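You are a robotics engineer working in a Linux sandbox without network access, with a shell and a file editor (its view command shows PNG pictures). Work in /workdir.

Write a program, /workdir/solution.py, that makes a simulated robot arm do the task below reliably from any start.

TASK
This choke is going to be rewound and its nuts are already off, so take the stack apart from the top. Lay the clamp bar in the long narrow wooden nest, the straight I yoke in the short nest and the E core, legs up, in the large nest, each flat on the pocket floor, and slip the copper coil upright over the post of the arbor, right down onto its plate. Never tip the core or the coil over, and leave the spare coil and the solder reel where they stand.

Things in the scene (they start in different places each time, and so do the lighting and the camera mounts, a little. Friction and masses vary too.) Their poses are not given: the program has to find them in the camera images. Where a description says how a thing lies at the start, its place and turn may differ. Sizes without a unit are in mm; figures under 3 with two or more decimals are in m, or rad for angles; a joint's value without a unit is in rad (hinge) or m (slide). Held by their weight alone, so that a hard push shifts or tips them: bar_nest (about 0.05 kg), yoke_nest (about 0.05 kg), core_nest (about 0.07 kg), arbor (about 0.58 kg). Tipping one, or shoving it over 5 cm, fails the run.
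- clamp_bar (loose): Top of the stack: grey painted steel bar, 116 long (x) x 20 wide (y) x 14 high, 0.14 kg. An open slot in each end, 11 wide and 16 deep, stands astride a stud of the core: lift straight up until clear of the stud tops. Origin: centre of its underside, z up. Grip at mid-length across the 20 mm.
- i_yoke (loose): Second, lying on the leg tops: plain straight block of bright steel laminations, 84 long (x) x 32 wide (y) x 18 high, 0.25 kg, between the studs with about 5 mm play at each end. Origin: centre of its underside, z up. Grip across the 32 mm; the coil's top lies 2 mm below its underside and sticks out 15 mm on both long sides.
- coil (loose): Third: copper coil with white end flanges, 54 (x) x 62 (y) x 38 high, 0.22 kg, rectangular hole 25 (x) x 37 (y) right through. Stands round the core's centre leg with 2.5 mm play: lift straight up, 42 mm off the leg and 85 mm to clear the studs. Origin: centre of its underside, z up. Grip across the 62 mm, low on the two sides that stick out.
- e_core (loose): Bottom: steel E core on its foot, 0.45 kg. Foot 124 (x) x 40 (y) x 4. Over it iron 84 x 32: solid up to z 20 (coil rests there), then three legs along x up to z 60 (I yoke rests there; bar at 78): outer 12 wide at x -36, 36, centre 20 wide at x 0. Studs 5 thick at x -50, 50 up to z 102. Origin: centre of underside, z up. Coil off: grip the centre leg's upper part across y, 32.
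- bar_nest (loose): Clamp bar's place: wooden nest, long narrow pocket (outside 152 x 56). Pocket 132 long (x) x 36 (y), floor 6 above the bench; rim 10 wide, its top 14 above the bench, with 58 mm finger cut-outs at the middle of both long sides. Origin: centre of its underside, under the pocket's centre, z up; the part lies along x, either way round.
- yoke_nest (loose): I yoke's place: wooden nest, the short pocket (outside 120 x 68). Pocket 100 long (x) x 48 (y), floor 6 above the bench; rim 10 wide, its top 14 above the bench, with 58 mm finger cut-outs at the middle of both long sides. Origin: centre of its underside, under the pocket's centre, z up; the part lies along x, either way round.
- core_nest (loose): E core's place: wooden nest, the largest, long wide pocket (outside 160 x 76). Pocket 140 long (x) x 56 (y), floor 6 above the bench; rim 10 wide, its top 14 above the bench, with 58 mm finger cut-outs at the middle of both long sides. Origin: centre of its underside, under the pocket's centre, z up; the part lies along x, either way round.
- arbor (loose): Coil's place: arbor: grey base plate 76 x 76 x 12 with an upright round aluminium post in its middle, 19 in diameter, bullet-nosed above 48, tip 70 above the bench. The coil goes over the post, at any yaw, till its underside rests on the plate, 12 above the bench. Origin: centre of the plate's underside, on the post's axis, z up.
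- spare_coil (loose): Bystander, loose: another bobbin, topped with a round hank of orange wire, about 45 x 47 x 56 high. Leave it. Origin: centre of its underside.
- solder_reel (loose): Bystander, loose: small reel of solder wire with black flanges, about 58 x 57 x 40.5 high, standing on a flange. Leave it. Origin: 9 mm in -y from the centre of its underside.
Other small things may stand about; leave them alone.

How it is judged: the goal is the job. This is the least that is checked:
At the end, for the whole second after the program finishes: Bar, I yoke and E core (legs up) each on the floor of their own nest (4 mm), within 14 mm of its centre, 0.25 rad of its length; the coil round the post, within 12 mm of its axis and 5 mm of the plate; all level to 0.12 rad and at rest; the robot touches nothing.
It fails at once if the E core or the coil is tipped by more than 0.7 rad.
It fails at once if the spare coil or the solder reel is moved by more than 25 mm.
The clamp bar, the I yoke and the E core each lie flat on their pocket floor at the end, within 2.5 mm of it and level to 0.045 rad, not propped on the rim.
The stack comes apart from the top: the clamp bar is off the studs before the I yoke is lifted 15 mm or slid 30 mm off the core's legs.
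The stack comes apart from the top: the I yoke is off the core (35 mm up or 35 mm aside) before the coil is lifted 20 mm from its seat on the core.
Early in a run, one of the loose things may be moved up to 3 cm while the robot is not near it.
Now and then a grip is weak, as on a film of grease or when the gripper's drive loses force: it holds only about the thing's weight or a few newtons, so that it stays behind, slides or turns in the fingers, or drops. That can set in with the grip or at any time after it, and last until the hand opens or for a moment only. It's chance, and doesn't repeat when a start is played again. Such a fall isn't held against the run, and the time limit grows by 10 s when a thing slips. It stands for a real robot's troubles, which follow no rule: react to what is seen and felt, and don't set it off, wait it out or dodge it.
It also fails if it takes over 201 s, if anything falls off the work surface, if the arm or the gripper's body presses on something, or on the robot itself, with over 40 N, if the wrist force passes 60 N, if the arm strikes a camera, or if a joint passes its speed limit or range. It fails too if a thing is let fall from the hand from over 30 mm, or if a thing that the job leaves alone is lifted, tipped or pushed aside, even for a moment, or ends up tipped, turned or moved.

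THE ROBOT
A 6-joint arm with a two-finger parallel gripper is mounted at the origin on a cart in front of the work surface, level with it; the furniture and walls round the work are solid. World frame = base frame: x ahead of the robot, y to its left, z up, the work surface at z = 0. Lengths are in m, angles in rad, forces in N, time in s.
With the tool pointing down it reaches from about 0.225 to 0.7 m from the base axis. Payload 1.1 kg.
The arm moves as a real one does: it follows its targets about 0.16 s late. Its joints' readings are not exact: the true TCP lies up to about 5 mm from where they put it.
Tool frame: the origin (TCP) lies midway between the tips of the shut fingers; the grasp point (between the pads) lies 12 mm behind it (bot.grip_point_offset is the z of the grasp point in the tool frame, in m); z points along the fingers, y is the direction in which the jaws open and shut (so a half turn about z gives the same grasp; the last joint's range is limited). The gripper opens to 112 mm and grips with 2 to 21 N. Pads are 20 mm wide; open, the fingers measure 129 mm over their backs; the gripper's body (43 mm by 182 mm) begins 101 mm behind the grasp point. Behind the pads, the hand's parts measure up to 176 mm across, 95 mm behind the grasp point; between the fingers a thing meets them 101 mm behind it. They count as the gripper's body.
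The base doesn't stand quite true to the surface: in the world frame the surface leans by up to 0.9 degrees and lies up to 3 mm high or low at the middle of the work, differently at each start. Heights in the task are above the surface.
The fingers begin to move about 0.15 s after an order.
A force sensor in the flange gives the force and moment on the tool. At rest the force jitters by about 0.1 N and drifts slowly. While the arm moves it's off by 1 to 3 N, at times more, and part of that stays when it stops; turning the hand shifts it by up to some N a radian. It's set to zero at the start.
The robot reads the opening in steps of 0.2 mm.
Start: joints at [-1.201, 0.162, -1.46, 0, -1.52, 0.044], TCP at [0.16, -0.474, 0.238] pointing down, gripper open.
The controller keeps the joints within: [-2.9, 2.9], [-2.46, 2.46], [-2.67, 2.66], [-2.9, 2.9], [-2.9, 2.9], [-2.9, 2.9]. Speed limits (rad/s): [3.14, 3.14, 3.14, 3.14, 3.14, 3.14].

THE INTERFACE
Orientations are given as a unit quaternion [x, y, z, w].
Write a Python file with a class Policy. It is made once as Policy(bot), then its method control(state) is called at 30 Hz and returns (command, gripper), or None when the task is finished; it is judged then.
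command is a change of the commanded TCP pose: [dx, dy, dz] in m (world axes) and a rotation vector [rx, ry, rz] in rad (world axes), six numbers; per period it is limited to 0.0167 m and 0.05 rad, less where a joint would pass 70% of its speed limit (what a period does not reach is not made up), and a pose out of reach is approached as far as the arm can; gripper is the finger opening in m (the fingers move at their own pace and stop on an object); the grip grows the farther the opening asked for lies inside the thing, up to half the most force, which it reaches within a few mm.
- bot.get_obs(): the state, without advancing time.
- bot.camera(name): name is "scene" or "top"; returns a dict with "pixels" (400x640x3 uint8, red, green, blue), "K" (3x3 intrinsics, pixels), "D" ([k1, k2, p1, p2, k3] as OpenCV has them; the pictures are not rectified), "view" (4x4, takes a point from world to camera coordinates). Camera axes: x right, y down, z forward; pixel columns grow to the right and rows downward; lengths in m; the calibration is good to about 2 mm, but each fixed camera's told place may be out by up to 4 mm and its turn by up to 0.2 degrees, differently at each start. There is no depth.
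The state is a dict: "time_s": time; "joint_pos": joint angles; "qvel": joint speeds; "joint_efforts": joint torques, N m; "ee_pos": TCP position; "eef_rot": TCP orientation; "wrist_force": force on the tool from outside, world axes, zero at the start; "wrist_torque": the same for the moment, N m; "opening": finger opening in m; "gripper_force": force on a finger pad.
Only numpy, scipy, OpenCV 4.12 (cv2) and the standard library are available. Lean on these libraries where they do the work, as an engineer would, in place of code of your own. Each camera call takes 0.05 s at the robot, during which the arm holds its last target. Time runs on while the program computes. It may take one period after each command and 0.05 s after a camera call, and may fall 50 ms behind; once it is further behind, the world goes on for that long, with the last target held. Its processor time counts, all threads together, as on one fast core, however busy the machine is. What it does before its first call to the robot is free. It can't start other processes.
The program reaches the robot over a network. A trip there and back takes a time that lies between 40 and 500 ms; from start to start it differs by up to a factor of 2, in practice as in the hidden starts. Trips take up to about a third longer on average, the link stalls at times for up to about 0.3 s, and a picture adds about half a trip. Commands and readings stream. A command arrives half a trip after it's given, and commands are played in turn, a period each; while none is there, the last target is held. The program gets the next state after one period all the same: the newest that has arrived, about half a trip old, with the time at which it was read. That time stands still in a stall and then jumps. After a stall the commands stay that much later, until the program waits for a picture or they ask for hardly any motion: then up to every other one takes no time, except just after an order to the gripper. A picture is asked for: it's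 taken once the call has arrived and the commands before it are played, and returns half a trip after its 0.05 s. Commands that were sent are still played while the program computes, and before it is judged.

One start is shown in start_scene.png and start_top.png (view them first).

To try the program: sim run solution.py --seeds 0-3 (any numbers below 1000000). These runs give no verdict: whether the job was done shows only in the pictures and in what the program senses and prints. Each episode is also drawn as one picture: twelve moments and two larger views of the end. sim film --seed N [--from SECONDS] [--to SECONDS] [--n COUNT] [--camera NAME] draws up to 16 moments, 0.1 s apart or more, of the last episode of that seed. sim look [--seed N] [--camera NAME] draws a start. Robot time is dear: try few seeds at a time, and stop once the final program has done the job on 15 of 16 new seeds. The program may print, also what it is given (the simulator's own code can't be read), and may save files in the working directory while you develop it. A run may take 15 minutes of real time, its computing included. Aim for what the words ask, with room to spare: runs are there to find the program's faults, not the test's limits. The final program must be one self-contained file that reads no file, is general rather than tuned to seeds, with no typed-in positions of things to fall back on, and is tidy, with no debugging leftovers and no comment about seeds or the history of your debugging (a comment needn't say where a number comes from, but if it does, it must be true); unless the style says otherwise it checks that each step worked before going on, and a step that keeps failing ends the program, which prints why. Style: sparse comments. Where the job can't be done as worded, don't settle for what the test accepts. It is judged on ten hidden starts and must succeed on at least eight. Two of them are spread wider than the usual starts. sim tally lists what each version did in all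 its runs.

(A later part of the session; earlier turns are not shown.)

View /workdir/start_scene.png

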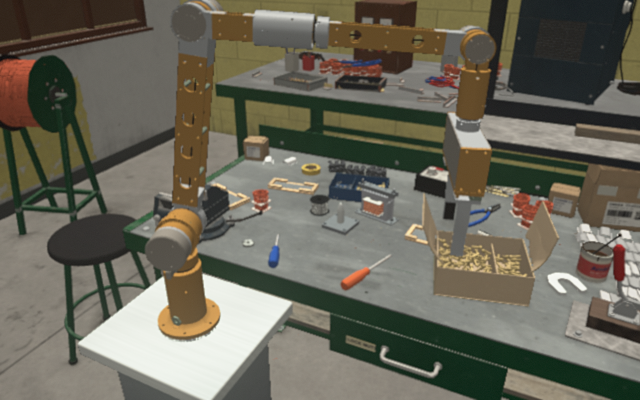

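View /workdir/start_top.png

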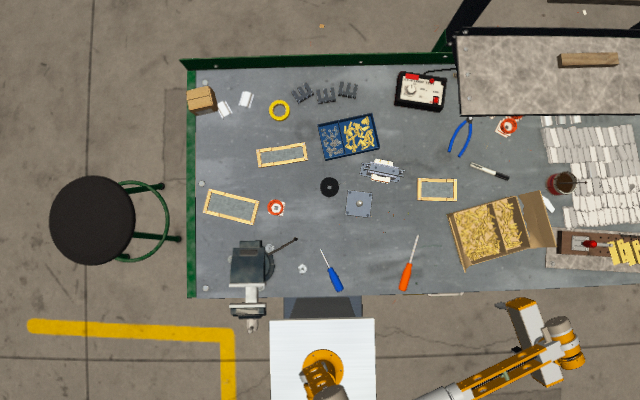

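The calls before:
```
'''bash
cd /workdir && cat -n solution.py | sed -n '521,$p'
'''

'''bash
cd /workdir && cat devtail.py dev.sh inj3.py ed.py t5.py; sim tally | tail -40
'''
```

```text
   521	                plan = picture.plan_view(np.float32(evidence), z + top)
   522	                matches = search(plan, patches, z, around(trail.last, 0.22), count=count)
   523	                starts += [pose for score, pose in matches if score > 0.25]
   524	            if name == "coil":
   525	                starts += [start + [0, 0, 0, np.pi / 2] for start in starts]
   526	            if name in BLOCKS:
   527	                models.append(f"{name} on its side")
   528	        heights = self.known_heights(name)
   529	        candidates = [([(model, 0)], self.resting(name, start, heights)) for start in starts for model in models]
   530	        self.poses[name] = self.resting(name, best_fit(picture, candidates, self.others(name)), heights)
   531	        if name in self.stacked and not self.is_seated(name, self.poses[name]):
   532	            self.stacked.remove(name)
   533	
   534	    def is_seated(self, name, pose):
   535	        seat = raised(self.poses["core"], PARTS[name].seat)
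   536	        return (name != "core" and distance(self.picture.at_height(pose, seat[2]), seat) < 0.005
   537	                and abs(wrapped(pose[3] - seat[3])) < 0.15)
   538	
   539	    def resting(self, name, pose, heights):
   540	        """Slide a part down its line of sight until something carries it."""
   541	        part = PARTS[name]
   542	
   543	        def lowered_to(height):
   544	            top = self.level(raised(pose, min(part.top, 0.04)), height + min(part.top, 0.04))
   545	            return raised(top, -min(part.top, 0.04))
   546	
   547	        for guess in (lowered_to(part.rest), lowered_to(part.seat)):
   548	            if self.is_home(name, guess) or name in self.stacked and self.is_seated(name, guess):
   549	                return lowered_to(part.rest if self.is_home(name, guess) else part.seat)
   550	        for height in np.arange(0.104, 0, -0.002):
   551	            support = under(heights, min(part.length, 0.09) - 0.008, 0.35 * part.width, lowered_to(height))
   552	            if support.reshape(2, -1).max(1).mean() >= height - MM:
   553	                return lowered_to(height)
   554	        return lowered_to(0)
   555	
   556	    def is_home(self, name, pose=None, landed=False):
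   557	        """Whether a part is within its goal; one that was felt to land cannot be lying on a long rim."""
   558	        part = PARTS[name]
   559	        pose, goal = self.poses[name] if pose is None else pose, self.poses[part.goal]
   560	        if name == "coil":
   561	            return distance(pose, goal) < 0.012
   562	        corners = turned(placed(rectangle(part.length, part.width), pose)[:, :2] - goal[:2], -goal[3])
   563	        return np.all(np.abs(corners) < np.array(POCKETS[part.goal]) / 2 + [0, 0.002 if landed else 0])
   564	
   565	    def known_heights(self, without):
   566	        heights = np.zeros(MAP_SHAPE, np.float32)
   567	        for name, pose in self.others(without):
   568	            own = np.zeros_like(heights)
   569	            for prism in MODELS[name]:
   570	                paint(own, placed(prism.outline, pose), pose[2] - self.bench(pose) + prism.top)
   571	            if name in POCKETS:
   572	                own[own > 0] = RIM_HEIGHT
   573	                paint(own, placed(rectangle(*POCKETS[name]), pose), FLOOR_HEIGHT)
   574	                paint(own, placed(rectangle(CUT_OUT, POCKETS[name][1] + 2.5 * RIM_WIDTH), pose), FLOOR_HEIGHT)
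   575	            if name == "arbor":
   576	                own[own > 0.03] = POST_HEIGHT
   577	            heights = np.maximum(heights, own)
   578	        return heights
   579	
   580	    def clutter_areas(self, z):
   581	        """Map at height z of whatever is neither bench nor part of the job, each piece marked with its area."""
   582	        picture = self.picture
   583	        ratio = np.log((picture.rgb + 5) / (bench_colour(picture) + 5))
   584	        odd = (ratio.mean(2) < -0.32) | (ratio.mean(2) > 0.45) | (np.ptp(ratio, axis=2) > 0.25)
   585	        odd &= ~picture.silhouette(self.others(), 3)
   586	        blobs = cv2.morphologyEx(picture.plan_view(odd.astype(np.uint8), z), cv2.MORPH_CLOSE, disc(2))
   587	        _, labels, stats, _ = cv2.connectedComponentsWithStats(cv2.morphologyEx(blobs, cv2.MORPH_OPEN, disc(3)))
   588	        areas = stats[:, cv2.CC_STAT_AREA] * MAP_CELL ** 2
   589	        bench_edge = stats[:, cv2.CC_STAT_HEIGHT] * MAP_CELL > 0.4
   590	        areas[bench_edge] = 2 * BULKY
   591	        return (labels > 0) * areas[labels]
   592	
   593	    def clutter_heights(self):
   594	        areas = self.clutter_areas(0.0)
   595	        return np.float32(np.select([areas > BULKY, areas > 0], [TALL, LOW]))
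   596	
   597	    def intrusion(self, nest):
   598	        """Map of any thin bright thing, such as a tool's shaft, that reaches into a nest through a cut-out."""
   599	        pose, picture = self.poses[nest], self.picture
   600	        ridges = cv2.morphologyEx(picture.plan_view(picture.rgb[..., 2], pose[2] + RIM_HEIGHT), cv2.MORPH_TOPHAT, disc(3))
   601	        local = np.abs(turned(MAP_XY - pose[:2], -pose[3]))
   602	        beyond = local[..., 1] - POCKETS[nest][1] / 2
   603	        labels, count = ndimage.label((ridges > 0.11 * bench_colour(picture)[2]) & (local[..., 0] < 0.035)
   604	                                      & (beyond < 0.03), np.ones((3, 3)))
   605	        for label in range(1, count + 1):
   606	            if beyond[labels == label].min() < -0.003 and beyond[labels == label].max() > 0.02:
   607	                return labels == label
   608	        return np.zeros(MAP_SHAPE, bool)
   609	
   610	    def way_out(self, name):
   611	        """The shift that draws a part's nest out from under an intruding shaft, or None if there is no need."""
   612	        part = PARTS[name]
   613	        nest, shaft = self.poses[part.goal], MAP_XY[self.intrusion(part.goal)]
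   614	        if not len(shaft):
   615	            return None
   616	        along = np.linalg.svd(shaft - shaft.mean(0))[2][0]
   617	        along *= np.sign(along @ (nest[:2] - shaft.mean(0)))
   618	        across = turned([0, 1], nest[3])
   619	        across *= np.sign(across @ along)
   620	        depth = ((shaft - nest[:2]) @ across).max() + part.width / 2
   621	        shift = np.r_[along * min(MOST_NEST_SHIFT, (depth + 0.007) / (across @ along)), 0, 0]
   622	        size = np.array(POCKETS[part.goal]) + 2 * RIM_WIDTH
   623	        if depth - shift[:2] @ across > 0.005 or under(self.obstacles(part.goal), *size, nest + shift).max() > 0:
   624	            raise Failure(f"something lies in the {part.goal} and the nest cannot be drawn clear of it")
   625	        return shift
   626	
   627	    def destination(self, name):
   628	        """Where the part's underside is to go: the middle of its goal, unless a shaft reaches that far."""
   629	        part = PARTS[name]
   630	        pose = raised(self.poses[part.goal], part.rest)
   631	        if name not in self.shafts:
   632	            return pose
   633	        side = turned(MAP_XY[self.shafts[name]] - pose[:2], -pose[3])[:, 1]
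   634	        dodge = np.clip(part.width / 2 + 0.005 - np.abs(side).min(), 0, 0.004)
   635	        return offset(pose, 0, -np.sign(side.mean()) * dodge, 0)
   636	
   637	    def obstacles(self, name):
   638	        heights = np.maximum(self.known_heights(name), self.clutter_heights())
   639	        if name in self.shafts:
   640	            heights[ndimage.binary_dilation(self.shafts[name])] = LOW
   641	        return heights
   642	
   643	    def plan(self, name, failed):
   644	        """A grip with room for the fingers, the part's start pose, and its goal pose if that grip suits the goal."""
   645	        part, heights = PARTS[name], self.obstacles(name)
   646	        reach = part.length / 2 - 0.006 if name in BLOCKS else 0
   647	        ways = [(0.0, part.grip_width, [x for x in np.arange(-6, 7) * 0.008 if abs(x) <= reach + 1e-6])]
   648	        if name in ("yoke", "coil") and name not in self.stacked:
   649	            ways.append((np.pi / 2, part.length, [0.0]))
   650	        options = []
   651	        for turn, width, spots in ways:
   652	            goal = self.destination(name)
   653	            if name == "coil":
   654	                beside_post = (heights > 0.02) & ~around(goal, 0.02)
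   655	                goal[3] = self.roomy_yaw(goal, self.poses[name][3] + turn, np.float32(beside_post)) - turn
   656	            start, goal = within_wrist_range(self.poses[name], goal, turn)
   657	            for x, gap, lean in product(spots, (0.010, 0.007, 0.004), (0.0, -0.15, 0.15, -0.3, 0.3)):
   658	                grip = Grip(x, part.grip + 0.005 * abs(lean), turn, lean, width, gap)
   659	                blocked = tallest_under_fingers(heights, start, grip) - start[2] + self.bench(start)
   660	                grip = grip._replace(z=max(grip.z, blocked + 0.002))
   661	                suits = name == "coil" or (tallest_under_fingers(heights, goal, grip._replace(gap=RELEASE_GAP))
   662	                                           < part.rest + grip.z - MM)
   663	                hands = [hand_on(start, grip), hand_on(goal, grip)]
   664	                crowded = sum(crowding(self.furniture, hand, lean) for hand in hands if hand[2] + HAND_BOTTOM < TALL)
   665	                cost = abs(x) + 3 * (grip.z - part.grip) + 3 * (0.01 - gap) + 0.02 * turn + 0.03 * abs(lean)
   666	                cost += 0.05 * (not suits) + 0.03 * (crowded > 0) + 0.3 * crowded + (grip.z > part.top - 0.005)
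   667	                cost += sum(0.2 * np.exp(-abs(x - old.x) / 0.01) for old in failed if old.turn == turn)
   668	                options.append((cost, grip._replace(z=min(grip.z, part.top - 0.005)), start, goal if suits else None))
   669	        return min(options, key=lambda option: option[0])[1:]
   670	
   671	    def drawn_clear(self, name, pose):
   672	        """A fallen block's pose once drawn away from anything beside it that it could catch on while rising."""
   673	        part = PARTS[name]
   674	        if name not in BLOCKS or name in self.stacked:
   675	            return pose
   676	        sides = [offset(pose, 0, side * (part.width / 2 + 0.002), 0) for side in (-1, 1)]
   677	        right, left = under(self.obstacles(name), part.length, 0.012, sides).max(1) > pose[2] + part.top + 0.015
   678	        return offset(pose, 0, 0.018 * (int(right) - int(left)), 0)
   679	
   680	    def route(self, name, start, end, grip):
   681	        """Poses of the part's underside for a low carry that keeps off other things where it can."""
   682	        part = PARTS[name]
   683	        fingers = np.abs(turned([0, grip.width + 2 * FINGER_THICKNESS], grip.turn))
   684	        size = np.maximum([part.length, part.width], fingers) + 0.02
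   685	        avoid = self.clutter_heights()
   686	        clutter = np.maximum(cv2.dilate(avoid, disc(3)), cv2.dilate(np.minimum(avoid, LOW), disc(6)))
   687	        for pose in (start, end):
   688	            spared = clutter.copy()
   689	            paint(spared, placed(rectangle(*size + 0.01), pose), 0)
   690	            clutter = np.where(cv2.dilate(avoid, disc(6)) > LOW, spared, clutter)
   691	        heights = np.maximum(cv2.dilate(self.known_heights(name), disc(2)), clutter)
   692	
   693	        steps = np.linspace(0, 1, 36)
   694	        line = start + steps[:, None] * (end - start)
   695	        aside = turned(end[:2] - start[:2], np.pi / 2) / max(distance(start, end), 0.25)
   696	        bends = np.linspace(-0.15, 0.15, 11)
   697	        knots = [[0, a, b, 0] for a in bends for b in bends]
   698	        paths = line + CubicSpline([0, 0.3, 0.7, 1], knots, axis=1, bc_type="natural")(steps)[..., None] * [*aside, 0, 0]
   699	        need = under(heights, *size, paths, 0.008).max(2)
   700	        motion = np.gradient(paths[..., :2], axis=1)
   701	        strides = np.linalg.norm(motion, axis=2)
   702	        sideways = np.abs(np.sin(np.arctan2(motion[..., 1], motion[..., 0]) - paths[..., 3]))
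   703	        toll = 1 + (need > 0) * (1.5 + 4 * sideways) + 30 * (under(avoid, *size, paths, 0.01).max(2) > 0)
   704	        hands = np.array([[hand_on(pose, grip) for pose in path] for path in paths])
   705	        need = np.maximum(need, (TALL - HAND_BOTTOM - grip.z) * (crowding(self.furniture, hands, grip.lean) > 0))
   706	        radius = np.linalg.norm(paths[..., :2], axis=2)
   707	        toll += 60 * need + 50 * ((radius > REACH[1] - 0.05) | (radius < REACH[0] + 0.08))
   708	        best = np.argmin((toll * strides).sum(1))
   709	        path, run = paths[best], np.cumsum(strides[best])
   710	        gaps = np.maximum(np.abs(run[:, None] - run) - 0.02, 0)
   711	        room_to_slide = 0.007 + 0.8 * (part.top - part.grip)
   712	        path[:, 2] = (need[best] - gaps).max(1) + room_to_slide + [self.bench(pose) for pose in path]
   713	        return path
   714	
   715	    def roomy_yaw(self, spot, yaw, in_the_way=None):
   716	        """The hand's yaw at a spot that leaves its body and open fingers the most room, preferring a small turn."""
   717	        hands = np.tile(spot, (13, 1))
   718	        hands[:, 3] = yaw + np.linspace(-np.pi / 2, np.pi / 2, 13)
   719	        cost = 0.02 * np.abs(hands[:, 3] - yaw) + 0.5 * crowding(self.bulky, hands)
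   720	        cost += 0.1 * (crowding(self.furniture, hands) > 0)
   721	        if in_the_way is not None:
   722	            cost += 5 * under(in_the_way, 0.05, 0.125, hands).mean(1)
   723	        return hands[cost.argmin(), 3]
   724	
   725	    def free_spot(self, name, near):
   726	        room = ndimage.distance_transform_edt(self.obstacles(name) == 0) * MAP_CELL
   727	        reach = np.linalg.norm(MAP_XY, axis=2)
   728	        cost = np.linalg.norm(MAP_XY - near[:2], axis=2) - 20 * np.minimum(room, 0.075)
   729	        cost -= 20 * np.minimum(ndimage.distance_transform_edt(self.furniture == 0) * MAP_CELL, 0.11)
   730	        cost[(reach < REACH[0] + 0.1) | (reach > REACH[1] - 0.08)] = np.inf
   731	        xy = MAP_XY[np.unravel_index(cost.argmin(), MAP_SHAPE)]
   732	        return np.r_[xy, self.bench(xy), near[3]]
   733	
   734	
   735	class Arm:
   736	    """Motions, as generators that yield one command per period. The tool points down, or leans a little."""
   737	
   738	    def __init__(self, bot):
   739	        self.bot = bot
   740	        self.state = bot.get_obs()
   741	        self.opening = self.state["opening"]
   742	        self.target = np.r_[self.state["ee_pos"], self.heading()]
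   743	        self.lean = 0.0
   744	        self.held_width = None
   745	
   746	    def rotation(self):
   747	        return Rotation.from_quat(self.state["eef_rot"])
   748	
   749	    def heading(self):
   750	        x_axis = self.rotation().apply([1, 0, 0])
   751	        return np.arctan2(x_axis[1], x_axis[0])
   752	
   753	    def pose(self):
   754	        return np.r_[self.state["ee_pos"], self.target[3] + wrapped(self.heading() - self.target[3], 2 * np.pi)]
< truncated lines 235-394 >
...ARTS if not self.scene.is_home(name, landed=True)]
   915	            if astray:
   916	                raise Failure(f"out of place at the end: {', '.join(astray)}")
   917	            self.say("done")
   918	        except Failure as failure:
   919	            self.say(f"giving up: {failure}")
   920	
   921	    def clear_view(self):
   922	        yield from self.arm.travel(LOOK_POSE)
   923	        picture = yield from self.arm.look()
   924	        yield from self.arm.align(0.003)
   925	        return picture
   926	
   927	    def persist(self, what, action):
   928	        """Repeat an action that leaves the parts where they are until it works."""
   929	        for _ in range(ATTEMPTS):
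   930	            try:
   931	                return (yield from action())
   932	            except Setback as setback:
   933	                self.say(f"{what}: {setback}")
   934	                yield from self.arm.set_opening(self.arm.state["opening"] + 0.01)
   935	            self.scene.update((yield from self.clear_view()))
   936	        raise Failure(f"{what} failed {ATTEMPTS} times")
   937	
   938	    def hover(self, name, pose):
   939	        """Bring the hand over a spot on a thing, sight the hand and check that the thing is still there."""
   940	        arm, scene = self.arm, self.scene
   941	        yield from arm.travel(np.r_[scene.to_arm(pose)[:2], scene.bench(pose) + HOVER_HEIGHT, pose[3]])
   942	        picture = yield from arm.look()
   943	        scene.add_hand_sighting(picture, arm.upright_pose())
   944	        if not scene.hand_seen:
   945	            raise Setback("the hand is not seen")
   946	        if scene.has_moved(picture, *(scene.stacked if name in scene.stacked else [name])):
   947	            raise Setback(f"the {name} has moved")
   948	
   949	    def feel(self, name, y, height, margin):
   950	        """Touch a spot on a thing with shut fingers; returns how much higher it is than expected."""
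   951	        arm = self.arm
   952	        spot = offset(self.scene.poses[name], 0, y, height)
   953	        spot[3] = self.scene.roomy_yaw(spot, LOOK_POSE[3]) if spot[2] + HAND_BOTTOM < TALL else LOOK_POSE[3]
   954	        spot = within_wrist_range(spot, spot)[0]
   955	        arm.opening = 0.0
   956	        yield from self.hover(name, spot)
   957	        yield from arm.follow([raised(self.scene.to_arm(spot), margin)], 0.12)
   958	        touch = yield from arm.lower(spot[2] - 0.015, 3, lead=0.005)
   959	        yield from arm.follow([raised(arm.target, 0.02)], 0.08, 0.12)
   960	        if touch is None:
   961	            raise Setback(f"the fingers did not touch the {name}")
   962	        return touch - spot[2]
   963	
   964	    def calibrate(self):
   965	        """Find the height and lean of the bench by touching the stack and the nest farthest from it."""
   966	        scene = self.scene
   967	        nest = max(POCKETS, key=lambda name: distance(scene.poses[name], scene.poses["bar"]))
   968	        for name, height in (("bar", PARTS["bar"].top), (nest, FLOOR_HEIGHT)):
   969	            error = yield from self.persist(f"touching the {name}", lambda: self.feel(name, 0, height, 0.015))
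   970	            scene.add_bench_height(scene.poses[name], error)
   971	            if name == "bar":
   972	                scene.update((yield from self.clear_view()))
   973	
   974	    def clear_nest(self, name):
   975	        """Draw a nest by its rim out from under a shaft, which is not ours to move."""
   976	        arm, scene, nest = self.arm, self.scene, PARTS[name].goal
   977	        shift = scene.way_out(name)
   978	        if shift is None:
   979	            return
   980	        self.say(f"something reaches into the {nest}; sliding the nest {np.linalg.norm(shift) / MM:.0f} mm")
   981	        scene.shafts[name] = scene.intrusion(nest)
   982	        target, (length, width) = scene.poses[nest] + shift, POCKETS[nest]
   983	        side = np.sign(turned(shift[:2], -target[3])[1])
   984	
   985	        def slide():
   986	            rim, end = (offset(pose, length / 2 - 0.013, side * (width + RIM_WIDTH) / 2, FLOOR_HEIGHT + 0.003)
   987	                        for pose in (scene.poses[nest], target))
   988	            rim, end = within_wrist_range(rim, end)
   989	            arm.opening = RIM_WIDTH + 0.014
   990	            yield from self.hover(nest, rim)
   991	            yield from self.reach_down(rim, 0.012, 0.003)
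   992	            yield from arm.grip(RIM_WIDTH - 0.003, RIM_WIDTH + 0.003)
   993	            yield from arm.follow([np.r_[scene.to_arm(end)[:2], arm.target[2], end[3]]], 0.025)
   994	            yield from arm.settle()
   995	            yield from arm.set_opening(RIM_WIDTH + 0.01)
   996	            yield from arm.rise(end[2] + 0.02)
   997	            scene.update((yield from self.clear_view()))
   998	            if distance(scene.poses[nest], target) > 0.005:
   999	                raise Setback("it did not follow")
  1000	
  1001	        yield from self.persist(f"sliding the {nest}", slide)
  1002	
  1003	    def put_away(self, name):
  1004	        scene, part = self.scene, PARTS[name]
  1005	        if part.goal in POCKETS:
  1006	            yield from self.clear_nest(name)
  1007	        self.trail = Trail(name, scene.poses[name].copy(), scene.picture)
  1008	        for _ in range(ATTEMPTS):
  1009	            self.trail.released = landed = False
  1010	            try:
  1011	                landed = yield from self.transfer(name)
  1012	            except Setback as setback:
  1013	                self.say(f"{name}: {setback}")
  1014	                self.trail.last = self.trail.last if self.trail.released else scene.to_camera(self.arm.pose())
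  1015	                yield from self.arm.set_opening(self.grip.width + 2 * self.grip.gap)
  1016	            scene.update((yield from self.clear_view()), self.trail)
  1017	            if scene.is_home(name, landed=landed) and (landed or (yield from self.is_down(name))):
  1018	                off = distance(scene.poses[name], scene.poses[part.goal])
  1019	                self.say(f"the {name} is in place, {off / MM:.1f} mm off centre")
  1020	                return
  1021	            self.say(f"the {name} is not in place")
  1022	        raise Failure(f"the {name} is not in place after {ATTEMPTS} attempts")
  1023	
  1024	    def is_down(self, name):
  1025	        """Check by touch that a part at its goal is not propped up."""
  1026	        y, margin = (0.025, 0.065) if name == "coil" else (0, 0.016)
  1027	        error = yield from self.persist(f"touching the {name}", lambda: self.feel(name, y, PARTS[name].top, margin))
  1028	        self.say(f"the top of the {name} is {error / MM:.1f} mm from its proper height")
  1029	        self.scene.update((yield from self.clear_view()))
  1030	        if error > LANDING_TOLERANCE and name == "coil":
  1031	            self.scene.poses[name][2] += error
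  1032	        return error <= LANDING_TOLERANCE
  1033	
  1034	    def transfer(self, name):
  1035	        """Pick a part up and take it to its goal, or aside if it is badly held; says whether it was felt to land."""
  1036	        scene, part = self.scene, PARTS[name]
  1037	        stacked = name in scene.stacked
  1038	        if stacked:
  1039	            scene.refine(name)
  1040	        self.grip, start, goal = scene.plan(name, self.trail.failed_grips)
  1041	        width = yield from self.pick(name, start)
  1042	        if name in BLOCKS and abs(width - part.top) < 0.003:
  1043	            self.say(f"the {name} lies on its side; tipping it off the rim of its nest")
  1044	            yield from self.tip_into_nest(name, start)
  1045	            return False
  1046	        start = scene.drawn_clear(name, start)
  1047	        perched = name == "coil" and not stacked and start[2] - scene.bench(start) > 0.002 and not scene.is_home(name)
  1048	        if goal is not None and abs(width - self.grip.width) < 0.003 and not perched:
  1049	            return (yield from self.deliver(name, start, goal))
  1050	        self.say(f"the {name} lies awkwardly; setting it down on free bench")
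  1051	        yield from self.set_aside(name, start)
  1052	        return False
  1053	
  1054	    def pick(self, name, pose):
  1055	        arm, scene, part, grip = self.arm, self.scene, PARTS[name], self.grip
  1056	        spot = hand_on(pose, grip)
  1057	        least, most, margin = grip.width - 0.003, grip.width + 0.003, part.top - grip.z + 0.008
  1058	        if name not in scene.stacked:
  1059	            least = (part.top if name in BLOCKS and not grip.turn else min(grip.width, part.length)) - 0.003
  1060	            most += 0.007
  1061	            beside = under(scene.obstacles(name), 0.04, grip.width + 0.06, spot).max() + scene.bench(spot)
  1062	            margin = max(margin + 0.015, beside + 0.008 - spot[2])
  1063	        if crowding(scene.furniture, spot, grip.lean):
  1064	            margin = max(margin, TALL - HAND_BOTTOM + 0.008 - spot[2])
  1065	        arm.opening = grip.width + 2 * grip.gap
  1066	        yield from self.hover(name, spot)
  1067	        yield from arm.lean_to(grip.lean)
  1068	        self.trail.failed_grips.append(grip)
  1069	        yield from self.reach_down(spot, margin, part.top - grip.z - 0.002)
  1070	        width = yield from arm.grip(least, most)
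  1071	        self.trail.failed_grips.clear()
  1072	        self.grip = grip._replace(z=arm.pose()[2] - pose[2])
  1073	        return width
  1074	
  1075	    def reach_down(self, spot, margin, shortfall):
  1076	        """Bring the finger tips down to a spot, or nearly, feeling for obstacles over the last stretch."""
  1077	        arm, spot = self.arm, self.scene.to_arm(spot)
  1078	        above = min(spot[2] + margin, arm.target[2])
  1079	        yield from arm.follow([np.r_[spot[:2], max(above, arm.target[2] - 0.01), spot[3]],
  1080	                               np.r_[spot[:2], above, spot[3]]], 0.12, 0.2)
  1081	        touch = yield from arm.lower(spot[2], 4, lead=0.007, speed=0.04)
  1082	        if touch is not None:
  1083	            yield from arm.follow([arm.at_height(touch + 0.0015)], 0.05, 0.1)
  1084	            if touch - spot[2] > shortfall:
  1085	                raise Setback("a finger came down on something")
  1086	
  1087	    def deliver(self, name, start, goal):
  1088	        arm, scene, part = self.arm, self.scene, PARTS[name]
  1089	        yield from self.carry(scene.route(name, start, goal, self.grip))
  1090	        if not arm.lean:
  1091	            picture = yield from arm.look()
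  1092	            scene.add_hand_sighting(picture, arm.upright_pose())
  1093	            picture.visible &= ~picture.silhouette([(name, self.held_pose())], 4)
  1094	            if name in BLOCKS and name in scene.stacked and scene.has_moved(picture, part.goal):
  1095	                self.say(f"the {part.goal} has moved")
  1096	                scene.find_goal(picture, part.goal)
  1097	                goal[3] += wrapped(scene.poses[part.goal][3] - goal[3])
  1098	        goal[:3] = scene.destination(name)[:3]
  1099	        hand = self.hand_pose(goal)
  1100	        yield from arm.follow([np.r_[hand[:2], arm.target[2], hand[3]]], 0.05, 0.12)
  1101	        if name == "coil" or crowding(scene.furniture, hand, arm.lean):
  1102	            if (yield from arm.lower(hand[2] + 0.02, 6, lead=0.007, speed=0.03)) is not None:
  1103	                self.say(f"the {name} meets something on its way down; setting it down on free bench")
  1104	                yield from self.set_aside(name, self.held_pose())
  1105	                return False
  1106	        error = yield from self.set_down(name, goal)
  1107	        yield from arm.follow([arm.at_height(goal[2] + part.top + 0.015)], 0.08, 0.15)
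  1108	        if abs(error) < LANDING_TOLERANCE and name in scene.stacked:
  1109	            scene.add_bench_height(goal, error)
  1110	        return abs(error) < LANDING_TOLERANCE
  1111	
  1112	    def hand_pose(self, pose):
  1113	        return hand_on(self.scene.to_arm(pose), self.grip)
  1114	
  1115	    def held_pose(self):
  1116	        return self.scene.to_camera(part_in(self.arm.target, self.grip))
  1117	
  1118	    def carry(self, path):
  1119	        arm, path = self.arm, np.array([self.hand_pose(pose) for pose in path])
  1120	        if distance(path[0], arm.target) > 0.008:
  1121	            yield from arm.follow([np.r_[path[0, :2], arm.target[2] + MM, path[0, 3]]], 0.03)
  1122	        yield from arm.rise(path[0, 2])
  1123	        yield from arm.follow(path, 0.2)
  1124	
  1125	    def set_down(self, name, pose):
  1126	        """Lower the part until it lands and let go; returns how much higher it landed than expected."""
  1127	        arm, z = self.arm, self.hand_pose(pose)[2]
  1128	        yield from arm.follow([arm.at_height(min(arm.target[2], z + 0.011))], 0.06, 0.15)
  1129	        touch = yield from arm.lower(z - 0.018, PARTS[name].weight + 3)
  1130	        if touch is None:
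  1131	            touch = arm.pose()[2]
  1132	        yield from arm.follow([arm.at_height(touch + MM)], 0.03, 0.15)
  1133	        self.trail.last, self.trail.released = self.held_pose(), True
  1134	        yield from arm.set_opening(arm.held_width + 2 * RELEASE_GAP)
  1135	        return touch - z
  1136	
  1137	    def set_aside(self, name, start):
  1138	        spot = self.scene.free_spot(name, start)
  1139	        yield from self.carry(self.scene.route(name, start, spot, self.grip))
  1140	        yield from self.set_down(name, spot)
  1141	
  1142	    def tip_into_nest(self, name, start):
  1143	        """Let a block on its side go just over the inner edge of its nest's rim, so that it rolls flat inwards."""
  1144	        arm, scene, part = self.arm, self.scene, PARTS[name]
  1145	        yield from arm.set_opening(part.top + 0.008)
  1146	        yield from arm.follow([arm.at_height(start[2] + part.width - 0.006)], 0.03)
  1147	        yield from arm.settle()
  1148	        yield from arm.grip(part.top - 0.003, part.top + 0.003)
  1149	        self.grip = self.grip._replace(z=arm.pose()[2] - start[2])
  1150	        nest = min(wrist_options(scene.poses[part.goal]), key=lambda pose: abs(pose[3] - start[3]))
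  1151	        # It most likely rolled away from the stack, so it is rolled back.
  1152	        side = np.sign(turned(start[:2] - self.trail.origin[:2], -start[3])[1])
  1153	        edge = offset(nest, 0, side * (POCKETS[part.goal][1] / 2 - part.top / 4), RIM_HEIGHT + 0.01)
  1154	        yield from self.carry(scene.route(name, scene.drawn_clear(name, start), edge, self.grip))
  1155	        yield from arm.follow([self.hand_pose(edge)], 0.04)
  1156	        yield from arm.settle()
  1157	        self.trail.last = edge
  1158	        yield from arm.set_opening(part.top + 0.04)
```

```text

import pickle as _pk, time as _tm
_P=Policy
class _Bot:
    def __init__(s,b,L): s.b=b; s.L=L
    def get_obs(s): return s.b.get_obs()
    def camera(s,n):
        c=s.b.camera(n); s.L['pics'].append((c,s.b.get_obs())); return c
_fh=find_hand
def find_hand(p,pose):
    r=_fh(p,pose); return r
_up=Scene.update
def _u(s,*a):
    old={k:v.copy() for k,v in s.poses.items()}; _up(s,*a); _L['scenes'].append((len(_L['pics'])-1,{k:v.copy() for k,v in s.poses.items()}))
    for k in old:
        if distance(old[k],s.poses[k])>.002: print('      moved',k,round(distance(old[k],s.poses[k])*1e3,1),s.poses[k].round(3))
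Scene.update=_u
_ab=Scene.add_bench_height
def _a(s,p,z): print('      bench',p[:2].round(3),'err',round(z*1e3,1),'pred',round(s.bench(p)*1e3,1)); _ab(s,p,z)
Scene.add_bench_height=_a
_pl=Scene.plan
def _p(s,n,f):
    r=_pl(s,n,f)
    if r[0].x or r[0].lean or r[0].turn or r[0].gap<.01: print('      grip',n,np.round(r[0],4))
    return r
Scene.plan=_p
_L={'pics':[],'log':[],'scenes':[]}
class Policy(_P):
    def __init__(s,bot): super().__init__(_Bot(bot,_L)); s.id=None
    def save(s):
        if s.id is None: s.id='%.4f'%abs(_L['pics'][0][0]['view'][0,3]); print('id',s.id)
        _pk.dump(_L,open(f'data/run_{s.id}.pkl','wb'))
    def say(s,t): super().say(t); s.save()
    def control(s,st):
        r=super().control(st); _L['log'].append((st,s.arm.target.copy(),s.arm.opening,s.arm.held_width))
        if r is None or np.abs(st['wrist_force']).max()>35 and len(_L['log'])%5==0: s.save()
        return r
cat solution.py devtail.py $2 > dev.py; sim run dev.py --seeds $1

_Q=Policy
class Policy(_Q):
    def __init__(s,bot): super().__init__(bot); s.done=set()
    def deliver(s,name,start,goal):
        if name in BLOCKS and name not in s.done:
            s.done.add(name); sc=s.scene; arm=s.arm
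            spot=sc.free_spot(name,np.array([.42,-.1,0,start[3]])); spot[3]=goal[3]
            yield from s.carry(sc.route(name,start,spot,s.grip))
            yield from arm.follow([arm.at_height(.07)],.1)
            sg=1 if np.cos(arm.target[3]+np.pi/2)>0 else -1
            ax=np.r_[turned([1,0],arm.target[3]),0]*-sg
            for i in range(70): yield np.r_[0,0,0,ax*1.1/70]
            yield from arm.wait(.5); s.trail.last=s.held_pose(); yield from arm.set_opening(.09); yield from arm.wait(.5)
            yield from arm.follow([arm.at_height(.15)],.1)
            for i in range(70): yield np.r_[0,0,0,-ax*1.1/70]
            print('   INJECTED side drop'); return False
        return (yield from super().deliver(name,start,goal))
s=open('solution.py').read()
def rep(a,b):
    global s
    assert s.count(a)>=1,a
    s=s.replace(a,b)
def between(a,b,new):
    global s
    i=s.index(a);j=s.index(b,i) if b else len(s)
    s=s[:i]+new+s[j:]
def save(): open('solution.py','w').write(s)
from v import *
import solution as S,glob,time
np.set_printoptions(precision=3,suppress=True)
ims=[]
for i in range(16):
    d=pickle.load(open(f'data/s{i}.pkl','rb'));sc=S.Scene(S.Picture(d['top'][0]));t=time.process_time()
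    H=sc.obstacles(None);im=cv2.applyColorMap((np.sqrt(H/.17)*255).astype('u1'),cv2.COLORMAP_VIRIDIS);o=[];im[sc.furniture>0]=(0,100,255)
    for k,n in enumerate(S.PARTS):
        g,a,b=sc.plan(n,[]);p=sc.route(n,a,b,g);o.append((float(g.x),g.lean,round(float(np.median(p[:,2])),3)))
        cv2.polylines(im,[((p[:,:2]-S.MAP_ORIGIN)/S.MAP_CELL)[:,::-1].astype('i4')],False,[(255,255,255),(0,0,255),(255,0,255),(255,200,0)][k]);sc.poses[n]=b;sc.stacked.remove(n)
    f=S.MAP_XY[(sc.furniture>0)&(S.MAP_XY[...,1]<-.2)&(S.MAP_XY[...,1]>-.38)&(S.MAP_XY[...,0]<.6)]
    print(i,o,round(time.process_time()-t,2),f.max(0));ims.append(im[::-1,::-1])
cv2.imwrite('/tmp/a.png',grid(ims,4))
version 1, cap.py: 2 runs, on seeds 0-1; peak wrist force 0 N, highest fall 0 mm, largest shift of a thing to be left alone 0 mm
version 2, cap.py: 16 runs, on seeds 0-15; peak wrist force 0 N, highest fall 0 mm, largest shift of a thing to be left alone 0 mm
version 3, cap2.py: 1 runs, on seeds 0; peak wrist force 59 N, highest fall 0 mm, largest shift of a thing to be left alone 0 mm
version 4, cap2.py: 1 runs, on seeds 0; peak wrist force 19 N, highest fall 0 mm, largest shift of a thing to be left alone 0 mm
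version 5, dev.py: 7 runs, on seeds 0-3,8,13,15; peak wrist force 13 N, highest fall 0 mm, largest shift of a thing to be left alone 0 mm
version 6, dev.py: 4 runs, on seeds 3,8,208,222; peak wrist force 27 N, highest fall 20 mm, largest shift of a thing to be left alone 0 mm
version 7, dev.py: 4 runs, on seeds 4-7; peak wrist force 18 N, highest fall 70 mm, largest shift of a thing to be left alone 0 mm
version 8, dev.py: 4 runs, on seeds 6-7,9-10; peak wrist force 13 N, highest fall 57 mm, largest shift of a thing to be left alone 0 mm
version 9, dev.py: 4 runs, on seeds 4,11-12,14; peak wrist force 21 N, highest fall 79 mm, largest shift of a thing to be left alone 0 mm
version 10, dev.py: 4 runs, on seeds 163,208,237,240; peak wrist force 11 N, highest fall 0 mm, largest shift of a thing to be left alone 0 mm
The program as it stands hasn't run.
```

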